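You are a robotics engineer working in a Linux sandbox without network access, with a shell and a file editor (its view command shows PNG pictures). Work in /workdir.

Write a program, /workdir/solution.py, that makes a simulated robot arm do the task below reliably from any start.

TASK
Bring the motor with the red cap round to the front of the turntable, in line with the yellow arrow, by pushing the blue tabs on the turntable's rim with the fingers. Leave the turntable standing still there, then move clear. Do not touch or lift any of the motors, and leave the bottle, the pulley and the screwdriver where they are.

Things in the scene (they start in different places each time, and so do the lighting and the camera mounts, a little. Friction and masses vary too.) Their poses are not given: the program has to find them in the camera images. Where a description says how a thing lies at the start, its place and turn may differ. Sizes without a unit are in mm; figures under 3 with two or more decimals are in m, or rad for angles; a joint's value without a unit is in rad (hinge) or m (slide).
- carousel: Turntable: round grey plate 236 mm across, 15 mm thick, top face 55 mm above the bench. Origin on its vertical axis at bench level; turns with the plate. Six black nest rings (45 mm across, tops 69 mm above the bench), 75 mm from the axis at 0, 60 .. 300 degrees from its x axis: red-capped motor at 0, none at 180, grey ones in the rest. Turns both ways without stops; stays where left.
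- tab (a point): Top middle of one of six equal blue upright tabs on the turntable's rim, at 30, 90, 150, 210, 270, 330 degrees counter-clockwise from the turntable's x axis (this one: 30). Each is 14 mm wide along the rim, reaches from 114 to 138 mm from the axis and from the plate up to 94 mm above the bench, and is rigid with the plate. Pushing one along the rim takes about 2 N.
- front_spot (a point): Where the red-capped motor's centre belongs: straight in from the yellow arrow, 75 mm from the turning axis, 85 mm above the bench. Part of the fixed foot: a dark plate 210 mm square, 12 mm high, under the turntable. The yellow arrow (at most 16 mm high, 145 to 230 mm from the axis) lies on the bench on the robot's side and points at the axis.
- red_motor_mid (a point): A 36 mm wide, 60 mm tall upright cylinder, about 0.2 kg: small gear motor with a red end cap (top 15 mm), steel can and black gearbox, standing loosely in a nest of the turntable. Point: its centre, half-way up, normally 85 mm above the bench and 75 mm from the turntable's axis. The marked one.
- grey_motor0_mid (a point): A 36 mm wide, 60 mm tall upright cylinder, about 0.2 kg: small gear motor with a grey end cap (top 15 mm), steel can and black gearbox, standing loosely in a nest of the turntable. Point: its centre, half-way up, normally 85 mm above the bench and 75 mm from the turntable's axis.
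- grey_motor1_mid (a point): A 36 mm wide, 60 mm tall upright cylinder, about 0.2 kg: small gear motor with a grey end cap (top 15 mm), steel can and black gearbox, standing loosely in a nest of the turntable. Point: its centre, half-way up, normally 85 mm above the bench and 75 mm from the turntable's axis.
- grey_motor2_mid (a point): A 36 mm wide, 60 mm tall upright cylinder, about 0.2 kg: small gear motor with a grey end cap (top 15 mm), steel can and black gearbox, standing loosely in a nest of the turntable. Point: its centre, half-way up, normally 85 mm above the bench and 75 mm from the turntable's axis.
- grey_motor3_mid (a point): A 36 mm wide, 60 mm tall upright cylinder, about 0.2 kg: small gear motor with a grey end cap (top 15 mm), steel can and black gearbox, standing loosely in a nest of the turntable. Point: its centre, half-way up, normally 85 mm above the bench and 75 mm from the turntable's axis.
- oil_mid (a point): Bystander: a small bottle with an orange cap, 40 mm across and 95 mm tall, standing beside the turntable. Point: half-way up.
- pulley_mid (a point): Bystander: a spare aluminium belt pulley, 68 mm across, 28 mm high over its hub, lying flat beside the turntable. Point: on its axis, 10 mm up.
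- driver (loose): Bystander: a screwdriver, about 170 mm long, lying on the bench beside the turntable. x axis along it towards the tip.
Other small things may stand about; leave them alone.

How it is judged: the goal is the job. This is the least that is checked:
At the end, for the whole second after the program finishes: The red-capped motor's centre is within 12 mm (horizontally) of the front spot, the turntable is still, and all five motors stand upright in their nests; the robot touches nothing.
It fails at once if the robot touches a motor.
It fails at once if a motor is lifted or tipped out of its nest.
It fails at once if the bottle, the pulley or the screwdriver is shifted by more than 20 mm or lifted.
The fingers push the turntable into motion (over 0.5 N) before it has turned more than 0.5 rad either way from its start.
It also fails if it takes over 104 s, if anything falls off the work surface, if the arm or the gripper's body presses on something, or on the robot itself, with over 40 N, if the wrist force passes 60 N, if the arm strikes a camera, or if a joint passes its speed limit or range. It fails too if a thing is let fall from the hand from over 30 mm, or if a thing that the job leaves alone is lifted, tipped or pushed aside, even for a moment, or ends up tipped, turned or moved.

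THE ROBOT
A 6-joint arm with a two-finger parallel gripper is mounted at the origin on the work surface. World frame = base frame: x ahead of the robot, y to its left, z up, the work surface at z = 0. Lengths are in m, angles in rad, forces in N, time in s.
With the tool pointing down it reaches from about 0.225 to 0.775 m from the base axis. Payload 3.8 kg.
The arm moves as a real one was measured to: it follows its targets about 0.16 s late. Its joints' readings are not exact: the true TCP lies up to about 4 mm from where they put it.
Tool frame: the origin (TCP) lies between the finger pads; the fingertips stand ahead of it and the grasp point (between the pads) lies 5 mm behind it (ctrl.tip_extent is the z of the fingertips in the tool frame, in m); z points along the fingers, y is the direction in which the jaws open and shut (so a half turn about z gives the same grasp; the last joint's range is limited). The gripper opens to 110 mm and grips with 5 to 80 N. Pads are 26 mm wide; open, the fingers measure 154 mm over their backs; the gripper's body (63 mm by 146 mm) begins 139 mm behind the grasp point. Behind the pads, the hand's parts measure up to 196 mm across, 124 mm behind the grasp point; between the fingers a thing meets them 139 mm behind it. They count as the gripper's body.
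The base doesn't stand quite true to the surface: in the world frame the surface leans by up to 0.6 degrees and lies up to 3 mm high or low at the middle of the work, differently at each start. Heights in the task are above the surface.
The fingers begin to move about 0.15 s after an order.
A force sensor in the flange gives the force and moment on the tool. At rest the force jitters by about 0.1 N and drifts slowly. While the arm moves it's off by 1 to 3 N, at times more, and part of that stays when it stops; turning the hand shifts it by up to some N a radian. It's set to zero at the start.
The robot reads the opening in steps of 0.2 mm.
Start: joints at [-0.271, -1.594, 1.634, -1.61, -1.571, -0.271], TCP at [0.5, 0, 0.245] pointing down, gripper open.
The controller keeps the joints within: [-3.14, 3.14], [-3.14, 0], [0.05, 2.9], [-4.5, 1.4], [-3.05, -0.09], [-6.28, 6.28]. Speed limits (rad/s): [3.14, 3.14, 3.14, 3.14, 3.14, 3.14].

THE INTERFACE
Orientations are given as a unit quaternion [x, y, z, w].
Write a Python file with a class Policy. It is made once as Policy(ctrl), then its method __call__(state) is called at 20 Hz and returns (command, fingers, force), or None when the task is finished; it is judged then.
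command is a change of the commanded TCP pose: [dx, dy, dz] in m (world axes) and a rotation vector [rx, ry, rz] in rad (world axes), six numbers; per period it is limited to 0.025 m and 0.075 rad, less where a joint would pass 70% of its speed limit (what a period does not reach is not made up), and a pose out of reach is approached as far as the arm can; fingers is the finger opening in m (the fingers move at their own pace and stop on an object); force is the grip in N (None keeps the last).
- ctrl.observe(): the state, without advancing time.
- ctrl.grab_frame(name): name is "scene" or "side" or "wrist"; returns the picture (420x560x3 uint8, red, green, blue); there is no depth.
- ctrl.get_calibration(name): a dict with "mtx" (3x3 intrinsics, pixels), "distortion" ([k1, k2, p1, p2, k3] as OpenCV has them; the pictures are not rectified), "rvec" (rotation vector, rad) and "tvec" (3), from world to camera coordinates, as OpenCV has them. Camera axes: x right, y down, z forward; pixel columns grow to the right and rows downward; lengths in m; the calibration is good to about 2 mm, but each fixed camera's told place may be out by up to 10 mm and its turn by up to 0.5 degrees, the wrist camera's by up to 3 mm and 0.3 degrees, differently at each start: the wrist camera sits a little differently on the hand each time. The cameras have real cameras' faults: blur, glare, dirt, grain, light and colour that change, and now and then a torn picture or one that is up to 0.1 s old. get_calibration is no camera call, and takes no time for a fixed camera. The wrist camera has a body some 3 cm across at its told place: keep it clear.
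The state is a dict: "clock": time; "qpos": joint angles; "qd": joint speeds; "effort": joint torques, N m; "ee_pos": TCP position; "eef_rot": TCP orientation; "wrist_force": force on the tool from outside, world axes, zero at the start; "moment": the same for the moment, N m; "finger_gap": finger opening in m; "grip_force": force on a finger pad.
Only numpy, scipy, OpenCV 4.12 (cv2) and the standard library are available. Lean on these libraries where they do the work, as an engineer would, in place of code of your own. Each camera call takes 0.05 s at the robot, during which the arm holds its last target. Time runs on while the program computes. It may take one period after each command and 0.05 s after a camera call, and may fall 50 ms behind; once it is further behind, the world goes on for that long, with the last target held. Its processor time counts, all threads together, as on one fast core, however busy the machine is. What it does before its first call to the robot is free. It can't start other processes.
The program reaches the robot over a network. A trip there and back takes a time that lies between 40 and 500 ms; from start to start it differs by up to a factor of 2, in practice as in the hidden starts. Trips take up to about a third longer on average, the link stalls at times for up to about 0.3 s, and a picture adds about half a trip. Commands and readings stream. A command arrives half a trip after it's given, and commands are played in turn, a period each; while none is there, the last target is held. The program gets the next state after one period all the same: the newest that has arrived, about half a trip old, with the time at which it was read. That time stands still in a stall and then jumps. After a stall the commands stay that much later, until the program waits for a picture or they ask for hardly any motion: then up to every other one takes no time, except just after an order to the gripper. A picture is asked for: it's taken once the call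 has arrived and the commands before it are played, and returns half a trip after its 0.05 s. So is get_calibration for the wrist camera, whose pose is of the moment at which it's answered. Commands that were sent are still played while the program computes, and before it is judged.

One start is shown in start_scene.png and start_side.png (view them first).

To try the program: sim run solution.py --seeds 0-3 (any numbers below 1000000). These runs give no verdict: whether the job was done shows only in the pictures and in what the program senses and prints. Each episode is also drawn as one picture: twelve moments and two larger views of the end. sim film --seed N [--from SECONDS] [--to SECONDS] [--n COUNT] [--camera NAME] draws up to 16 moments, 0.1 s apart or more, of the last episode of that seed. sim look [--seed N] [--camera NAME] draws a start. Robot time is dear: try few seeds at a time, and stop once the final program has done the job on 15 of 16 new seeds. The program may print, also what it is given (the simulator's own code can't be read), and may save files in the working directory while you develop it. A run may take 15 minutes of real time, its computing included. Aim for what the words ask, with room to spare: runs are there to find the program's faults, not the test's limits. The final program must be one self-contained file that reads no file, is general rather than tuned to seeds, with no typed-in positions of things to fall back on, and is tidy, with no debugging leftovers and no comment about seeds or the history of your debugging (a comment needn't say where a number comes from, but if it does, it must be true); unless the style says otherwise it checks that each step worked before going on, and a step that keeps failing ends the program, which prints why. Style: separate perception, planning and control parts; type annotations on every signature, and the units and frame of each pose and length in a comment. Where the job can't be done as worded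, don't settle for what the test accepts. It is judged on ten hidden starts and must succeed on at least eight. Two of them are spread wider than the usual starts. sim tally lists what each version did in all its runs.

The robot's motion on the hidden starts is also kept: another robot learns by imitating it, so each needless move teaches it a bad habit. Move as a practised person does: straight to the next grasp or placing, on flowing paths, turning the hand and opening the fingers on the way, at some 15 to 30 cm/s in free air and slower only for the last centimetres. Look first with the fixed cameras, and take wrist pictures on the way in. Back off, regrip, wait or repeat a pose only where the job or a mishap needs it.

View /workdir/start_scene.png

View /workdir/start_side.png

```bash
cd /workdir; ls -la; sim --help; sim run --help; sim look --help; sim film --help; python3 -c "import cv2, scipy; print(cv2.__version__, scipy.__version__)"; nproc
```

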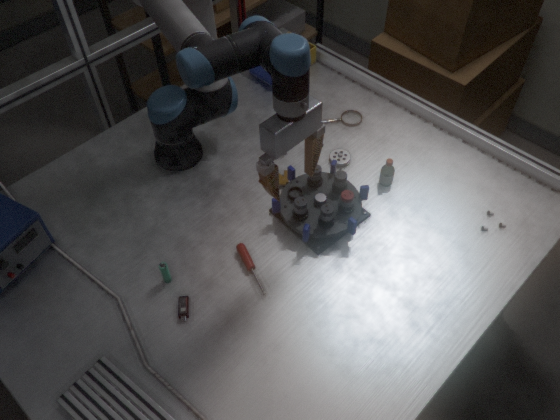

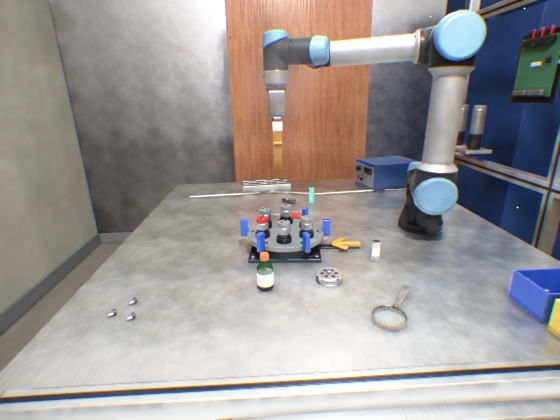

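```text
total 604
drwxr-xr-x  3 agent agent   4096 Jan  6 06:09 .
drwxr-xr-x 23 root  root    4096 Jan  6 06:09 ..
drwxr-xr-x  2 agent agent   4096 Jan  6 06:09 pics
-rw-r--r--  1 agent agent 334993 Jan  1  1970 start_scene.png
-rw-r--r--  1 agent agent 268435 Jan  1  1970 start_side.png
usage: sim [-h] {run,look,film,tally} ...

positional arguments:
  {run,look,film,tally}

options:
  -h, --help            show this help message and exit
usage: sim run [-h] [--seeds SEEDS] [--film] program

positional arguments:
  program

options:
  -h, --help     show this help message and exit
  --seeds SEEDS
  --film
usage: sim look [-h] [--seed SEED] [--camera CAMERA]

options:
  -h, --help       show this help message and exit
  --seed SEED
  --camera CAMERA
usage: sim film [-h] [--seed SEED] [--from START] [--to STOP] [--n N]
                [--camera CAMERA]

options:
  -h, --help       show this help message and exit
  --seed SEED
  --from START
  --to STOP
  --n N
  --camera CAMERA
4.12.0 1.16.1
4
```

```bash
cd /workdir; for s in 0 1 2; do for c in scene side wrist; do sim look --seed $s --camera $c; done; done; ls pics; sim tally
```

```text
picture: /workdir/pics/look_1.png
picture: /workdir/pics/look_2.png
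picture: /workdir/pics/look_3.png
picture: /workdir/pics/look_4.png
picture: /workdir/pics/look_5.png
picture: /workdir/pics/look_6.png
picture: /workdir/pics/look_7.png
picture: /workdir/pics/look_8.png
picture: /workdir/pics/look_9.png
look_1.png
look_2.png
look_3.png
look_4.png
look_5.png
look_6.png
look_7.png
look_8.png
look_9.png
no runs yet
```

```bash
cd /workdir; python3 -c "
import cv2,numpy as np
im=[cv2.imread(f'pics/look_{i}.png') for i in range(1,10)]
print([i.shape for i in im])
cv2.imwrite('m.png',np.vstack([np.hstack(im[i*3:i*3+3]) for i in range(3)]))"
```

View /workdir/m.png

```text
[(420, 560, 3), (420, 560, 3), (420, 560, 3), (420, 560, 3), (420, 560, 3), (420, 560, 3), (420, 560, 3), (420, 560, 3), (420, 560, 3)]
```

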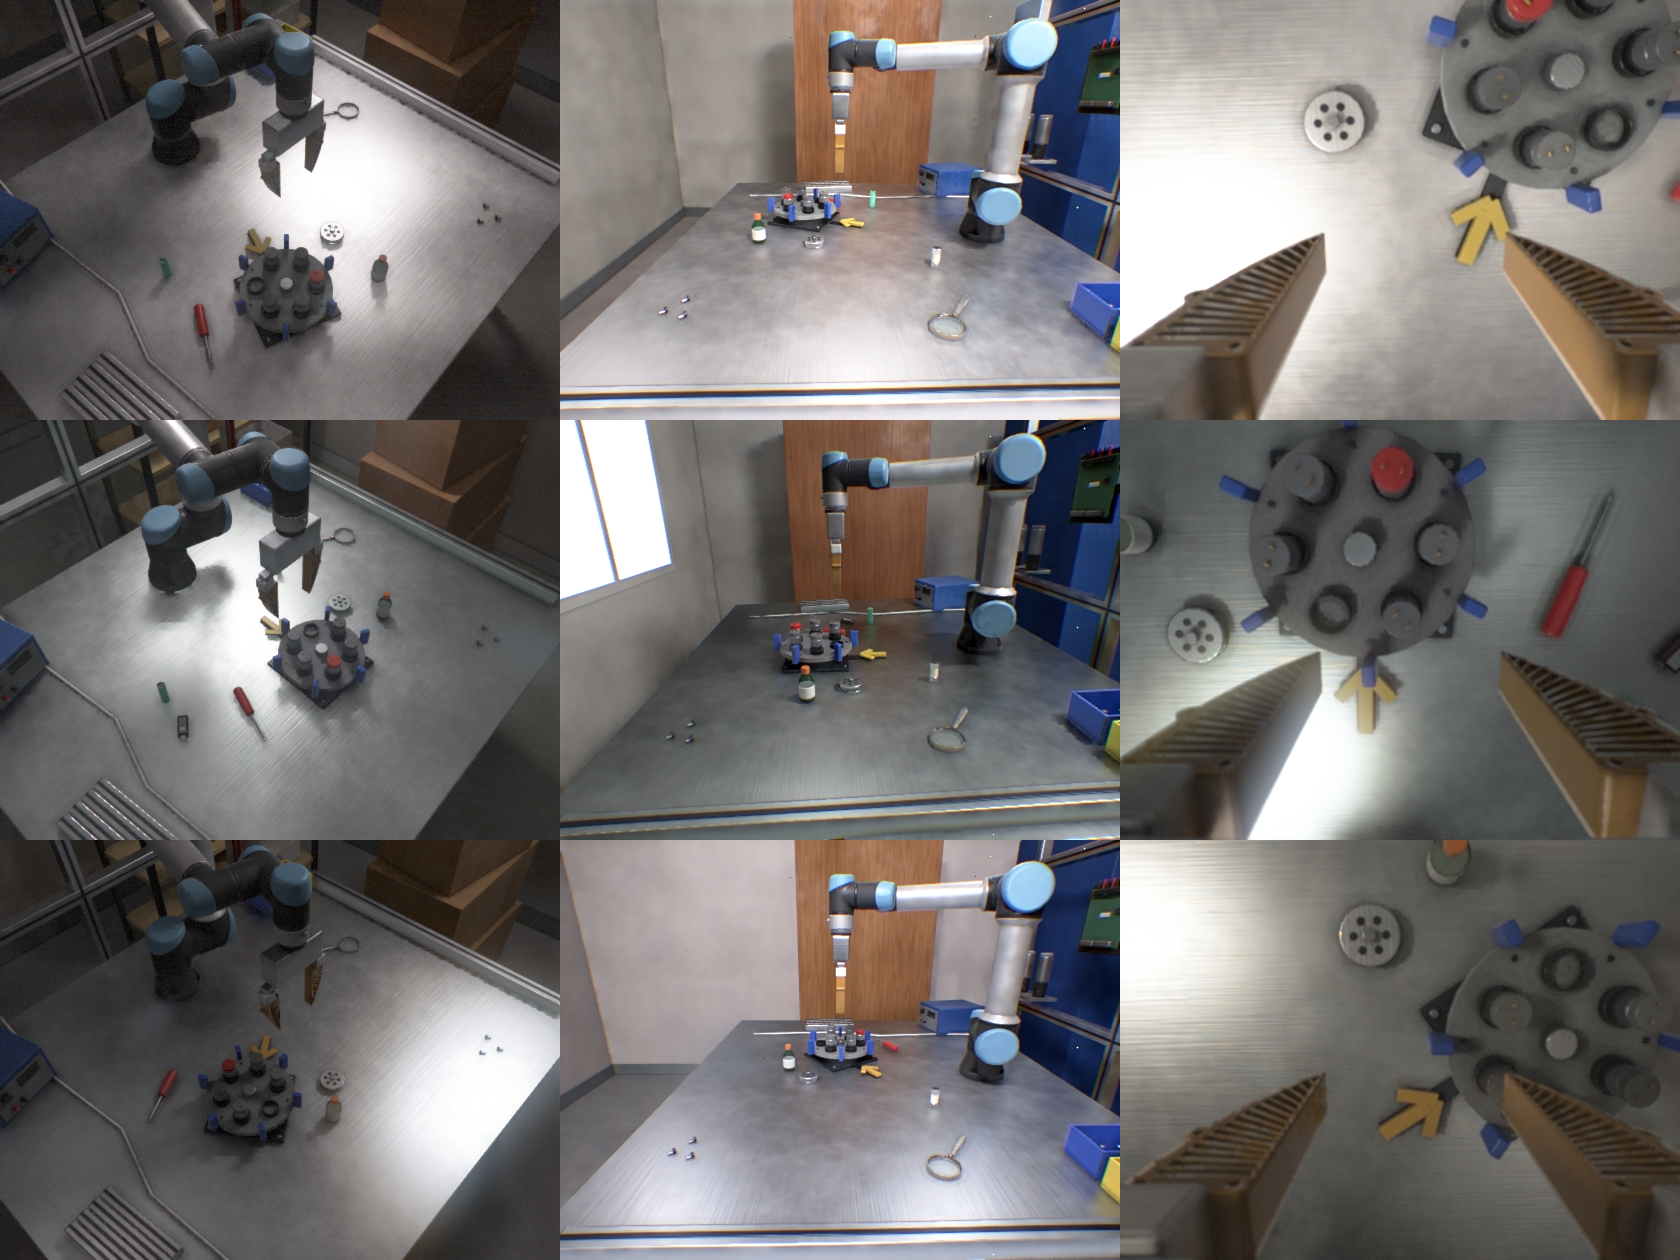

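```bash
cd /workdir; mkdir -p data; cat > probe.py <<'E'
import numpy as np, pickle, time, os
class Policy:
    def __init__(s, ctrl):
        s.c=ctrl; s.n=0; s.d={}
        print('tip',ctrl.tip_extent,[a for a in dir(ctrl) if not a.startswith('_')])
    def snap(s,tag):
        for n in ('scene','side','wrist'):
            t0=s.c.observe()['clock']
            im=s.c.grab_frame(n); t1=s.c.observe()['clock']; cal=s.c.get_calibration(n)
            s.d[tag,n]=(im,cal,s.c.observe()); print(n,t0,t1,s.c.observe()['clock'])
    def __call__(s, st):
        s.n+=1
        if s.n==1:
            print(st); s.snap(0)
            for n in ('scene','side','wrist'): print(s.d[0,n][1])
        if s.n<30:
            print(st['clock'],st['finger_gap'],st['ee_pos'])
            return [0,0,0.005 if s.n<8 else 0,0,0,0],0.0,20
        s.snap(1)
        pickle.dump(s.d,open('data/p_%d.pkl'%len(os.listdir('data')),'wb'))
        return None
E
sim run probe.py --seeds 0; ls data pics
```

```text
seed 0: ran (4.15 s)
  peaks (forces smoothed over 0.04 s; joint_speed as a share of its limit): {'wrist_N': 0.83, 'joint_speed': 0.08}
  printed:
    tip 0.014 ['IKError', 'get_calibration', 'grab_frame', 'observe', 'tip_extent']
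    {'clock': 0.0, 'qpos': array([-0.27132 , -1.594308,  1.633836, -1.610292, -1.5708  , -0.271356]), 'qd': array([ 4.99640137e-04, -3.19010446e-04, -1.07801551e-03, -2.94447543e-04,
           -7.78849500e-04,  1.58401671e-05]), 'effort': array([-1.45071865e-01, -2.34683583e+01, -2.45881133e+01, -2.84431160e+00,
           -1.24400386e-02,  4.36605739e-03]), 'ee_pos': array([4.99982548e-01, 1.85186382e-06, 2.45088362e-01]), 'eef_rot': array([-1.80000297e-05,  1.00000000e+00,  2.56271843e-06, -1.60642771e-05]), 'wrist_force': array([0., 0., 0.]), 'moment': array([-5.06505935e-05, -7.12670032e-04,  4.31101514e-04]), 'grip_force': 0.0, 'finger_gap': 0.11058000000000001}
    scene 0.0 0.1417 0.1417
    side 0.1417 0.3667 0.3667
    wrist 0.3667 0.5583 0.6583
    {'mtx': array([[529.725 ,   0.    , 286.9375],
           [  0.    , 529.725 , 214.3125],
           [  0.    ,   0.    ,   1.    ]]), 'distortion': array([0.0334, 0.    , 0.    , 0.    , 0.    ]), 'rvec': array([ 2.32845083,  0.91514471, -0.30972312]), 'tvec': array([-0.35429035, -0.1953388 ,  1.71004442])}
    {'mtx': array([[341.29375,   0.     , 281.18875],
           [  0.     , 340.9525 , 210.34875],
           [  0.     ,   0.     ,   1.     ]]), 'distortion': array([-5.334e-02,  6.130e-02,  9.000e-05,  2.300e-04, -2.032e-02]), 'rvec': array([ 0.02681987,  2.52385119, -1.80267936]), 'tvec': array([0.49008645, 0.08103269, 1.18832784])}
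    {'mtx': array([[378.35 ,   0.   , 280.375],
           [  0.   , 378.175, 209.85 ],
           [  0.   ,   0.   ,   1.   ]]), 'distortion': array([-0.028 ,  0.0185,  0.    ,  0.    ,  0.    ]), 'rvec': array([-2.09368285,  2.09583438,  0.25399397]), 'tvec': array([0.00922198, 0.45502185, 0.5773225 ])}
    0.0 0.11058000000000001 [4.99982548e-01 1.85186382e-06 2.45088362e-01]
    0.7083 0.11058000000000001 [5.00002403e-01 2.84820983e-05 2.45100402e-01]
    0.7167 0.11058000000000001 [4.99987707e-01 2.87232603e-05 2.45082582e-01]
    0.8 0.11058000000000001 [ 4.99982451e-01 -4.12099877e-06  2.45122605e-01]
    0.85 0.11058000000000001 [4.99875915e-01 3.15151033e-05 2.45849253e-01]
    0.8917 0.11058000000000001 [4.99905456e-01 4.34483462e-05 2.47323426e-01]
    0.95 0.10146000000000001 [4.99914089e-01 2.68947687e-05 2.50568803e-01]
    1.0083 0.08132 [4.99955562e-01 5.05092331e-06 2.55059511e-01]
    1.0583 0.061560000000000004 [5.00018558e-01 1.91169855e-06 2.59451179e-01]
    1.1 0.04446 [ 5.00049830e-01 -1.49405054e-05  2.63317195e-01]
    1.15 0.02375 [5.00069906e-01 3.47833859e-06 2.68105753e-01]
    1.2 0.008360000000000001 [ 5.00167127e-01 -2.33344520e-05  2.72648682e-01]
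    1.2583 0.00247 [ 5.00201722e-01 -4.51868798e-05  2.76248143e-01]
    1.3083 0.0009500000000000001 [ 5.00175032e-01 -3.53864114e-05  2.78006840e-01]
    1.3583 0.00038 [ 5.00117421e-01 -3.97438357e-05  2.78946333e-01]
    1.4 0.00038 [ 5.00074548e-01 -7.66200830e-06  2.79413943e-01]
    1.4583 0.00038 [ 5.00038194e-01 -7.62722097e-06  2.79768887e-01]
    1.5083 0.00038 [5.00032266e-01 1.20229841e-05 2.79926715e-01]
    1.55 0.00038 [5.00017455e-01 1.82955656e-05 2.79981908e-01]
    1.6083 0.00038 [5.00011005e-01 3.78270830e-06 2.80051299e-01]
    1.65 0.00038 [5.00001159e-01 1.65980023e-05 2.80060710e-01]
    1.7 0.00038 [ 5.00002214e-01 -9.61871888e-06  2.80083119e-01]
    1.7583 0.00038 [4.99991889e-01 3.14061902e-05 2.80066758e-01]
    1.8083 0.00038 [4.99996174e-01 4.06138305e-06 2.80106492e-01]
    1.8583 0.00038 [5.00000160e-01 1.02941446e-06 2.80090233e-01]
    1.9083 0.00038 [ 5.00011762e-01 -1.25049184e-05  2.80103347e-01]
    1.9583 0.00038 [4.99983469e-01 7.36482432e-06 2.80087716e-01]
    2.0083 0.00038 [ 5.00000259e-01 -1.15170526e-06  2.80101912e-01]
    2.0583 0.00038 [5.00001312e-01 1.46322593e-05 2.80101912e-01]
    scene 2.1083 2.3083 2.3083
    side 2.3083 2.5 2.5
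    wrist 2.5 2.7083 2.8
seed 0 drawn, picture: /workdir/pics/film_1_0.png
1 run
data:
p_0.pkl

pics:
film_1_0.png
look_1.png
look_2.png
look_3.png
look_4.png
look_5.png
look_6.png
look_7.png
look_8.png
look_9.png
```

```bash
cd /workdir; python3 -c "
import cv2,numpy as np,pickle
from scipy.spatial.transform import Rotation as R
d=pickle.load(open('data/p_0.pkl','rb'))
for k,(im,c,st) in d.items():
    Rm=cv2.Rodrigues(np.array(c['rvec']))[0]; p=-Rm.T@c['tvec']; print(k,p,Rm[2])
    if k[1]=='wrist':
        Rt=R.from_quat(st['eef_rot']).as_matrix(); print(Rt.T@(p-st['ee_pos']), '\n',Rt.T@Rm.T)
f=lambda im,x,y,w,h:cv2.resize(im[y:y+h,x:x+w,::-1],(800,600),interpolation=cv2.INTER_CUBIC)
cv2.imwrite('m.png',np.vstack([np.hstack([f(d[1,'scene'][0],180,100,320,240),f(d[1,'side'][0],170,90,200,150)]),np.hstack([f(d[0,'wrist'][0],0,0,560,420),f(d[1,'wrist'][0],0,0,560,420)])]))"
```

View /workdir/m.png

View /workdir/pics/film_1_0.png

```text
(0, 'scene') [ 1.07768803 -0.65174319  1.22545915] [-0.41691621  0.45628415 -0.78612063]
(0, 'side') [0.54092089 1.07856932 0.45051847] [-0.0425452  -0.94514039 -0.323882  ]
(0, 'wrist') [0.57913657 0.00790004 0.45273571] [-0.23751981  0.00163554 -0.97138132]
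[-0.07913973  0.00789353 -0.2076159 ] 
 [[ 1.21880355e-03  9.71375841e-01  2.37544714e-01]
 [-9.99998274e-01  8.50758280e-04  1.65188019e-03]
 [ 1.40250337e-03 -2.37546317e-01  9.71375201e-01]]
(1, 'scene') [ 1.07768803 -0.65174319  1.22545915] [-0.41691621  0.45628415 -0.78612063]
(1, 'side') [0.54092089 1.07856932 0.45051847] [-0.0425452  -0.94514039 -0.323882  ]
(1, 'wrist') [0.57913653 0.0079002  0.48773564] [-0.2375199   0.00163561 -0.9713813 ]
[-0.07913973  0.00789367 -0.20763476] 
 [[ 1.21854174e-03  9.71381313e-01  2.37522337e-01]
 [-9.99998283e-01  8.52031307e-04  1.64570777e-03]
 [ 1.39623330e-03 -2.37523935e-01  9.71380683e-01]]
```

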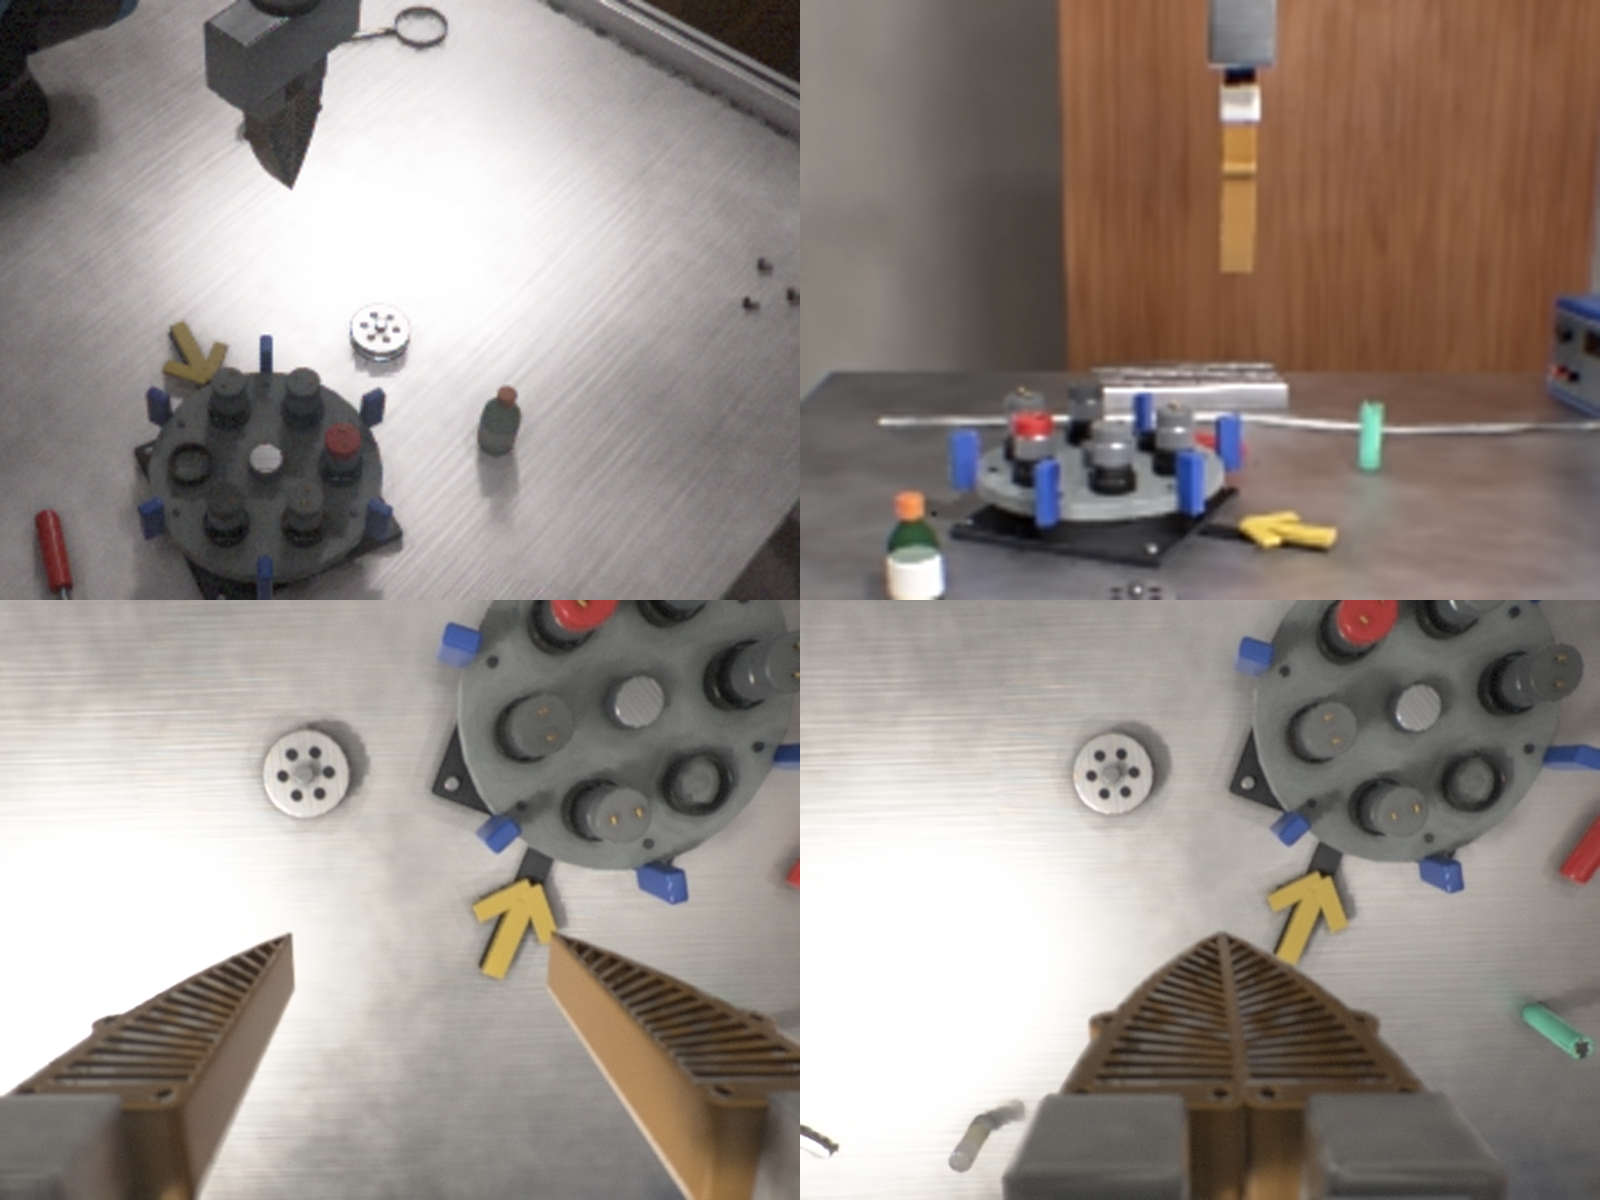

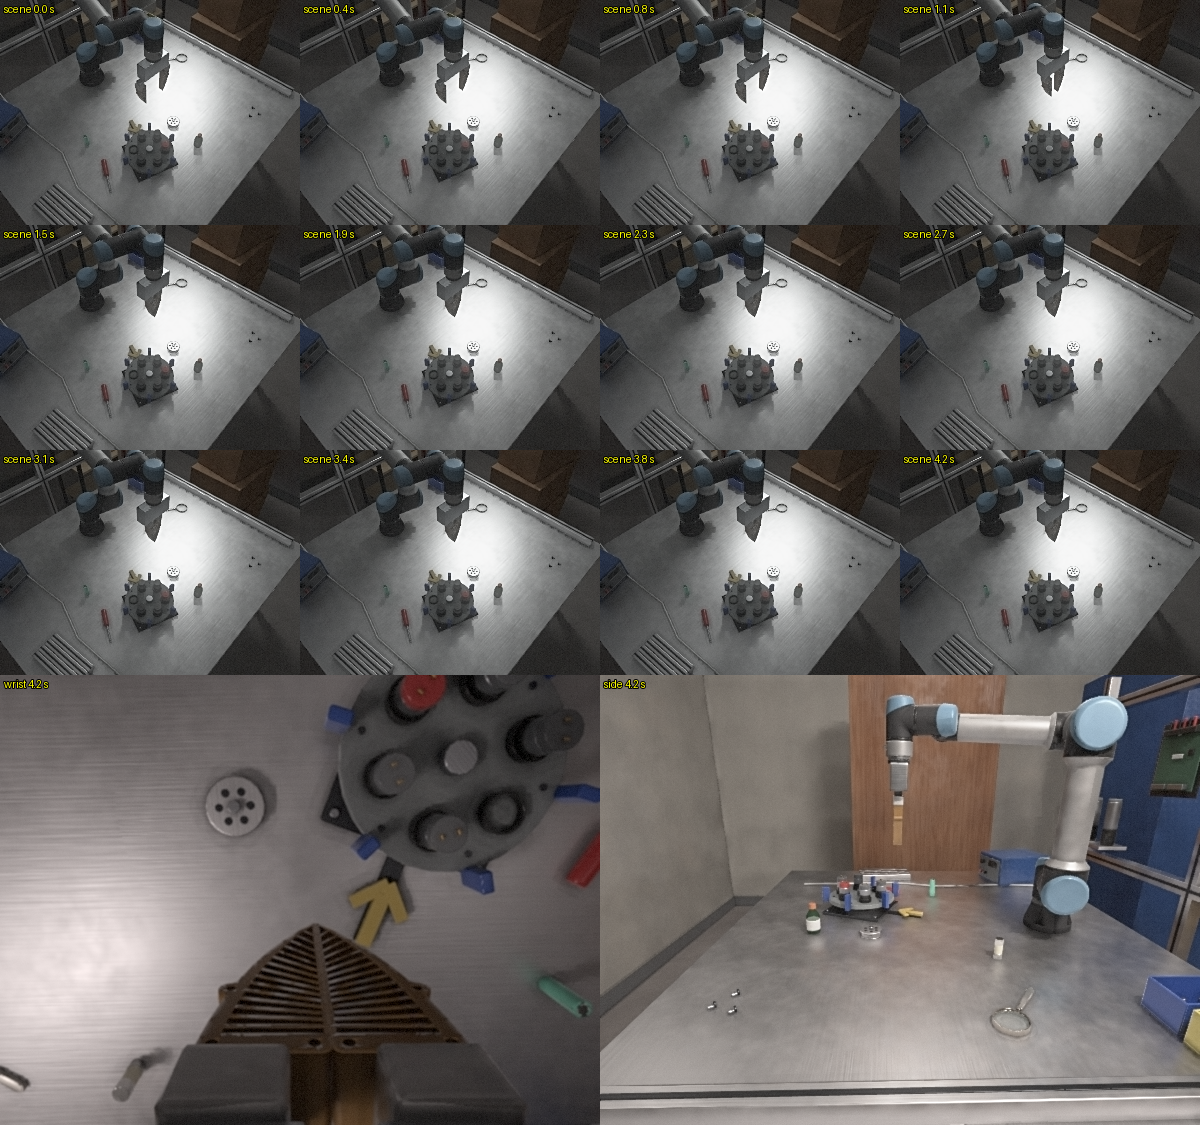

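```bash
cd /workdir; cat > probe.py <<'E'
import numpy as np, pickle, os
class Policy:
    def __init__(s, ctrl): s.c=ctrl
    def __call__(s, st):
        d={n:(s.c.grab_frame(n),s.c.get_calibration(n),s.c.observe()) for n in ('scene','side','wrist')}
        pickle.dump(d,open('data/s_%08x.pkl'%(int(d['scene'][0].sum())),'wb'))
        print('%08x'%int(d['scene'][0].sum()))
        return None
E
sim run probe.py --seeds 1-14 | grep -v -e peaks -e drawn -e printed | paste - -; ls data
python3 -c "
import cv2,numpy as np,pickle,glob
D=[pickle.load(open(f,'rb')) for f in sorted(glob.glob('data/s_*'))]
D+=D[:2]
for n,sl in (('scene',np.s_[80:380,110:470]),('side',np.s_[130:330,140:440]),('wrist',np.s_[:,:])):
    im=[cv2.resize(d[n][0][sl][...,::-1],(480,360 if n!='side' else 320)) for d in D]
    cv2.imwrite(n+'.png',np.vstack([np.hstack(im[i*4:i*4+4]) for i in range(4)]))"
```

View /workdir/scene.png

View /workdir/side.png

View /workdir/wrist.png

```text
seed 1: ran (1.97 s)	    040a53a1
seed 2: ran (2.0 s)	    038e273a
seed 3: ran (2.23 s)	    04df54e6
seed 4: ran (2.24 s)	    043ec599
seed 5: ran (2.57 s)	    03e92d5a
seed 6: ran (2.05 s)	    0457c361
seed 7: ran (2.02 s)	    03d5c0c6
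seed 8: ran (2.26 s)	    04b94b35
seed 9: ran (2.14 s)	    03a18bfe
seed 10: ran (2.43 s)	    03ed4108
seed 11: ran (1.96 s)	    0395c3e5
seed 12: ran (2.07 s)	    05028ff5
seed 13: ran (1.97 s)	    03987bd1
seed 14: ran (1.96 s)	    0513d43a
14 run	
p_0.pkl
s_038e273a.pkl
s_0395c3e5.pkl
s_03987bd1.pkl
s_03a18bfe.pkl
s_03d5c0c6.pkl
s_03e92d5a.pkl
s_03ed4108.pkl
s_040a53a1.pkl
s_043ec599.pkl
s_0457c361.pkl
s_04b94b35.pkl
s_04df54e6.pkl
s_05028ff5.pkl
s_0513d43a.pkl
```

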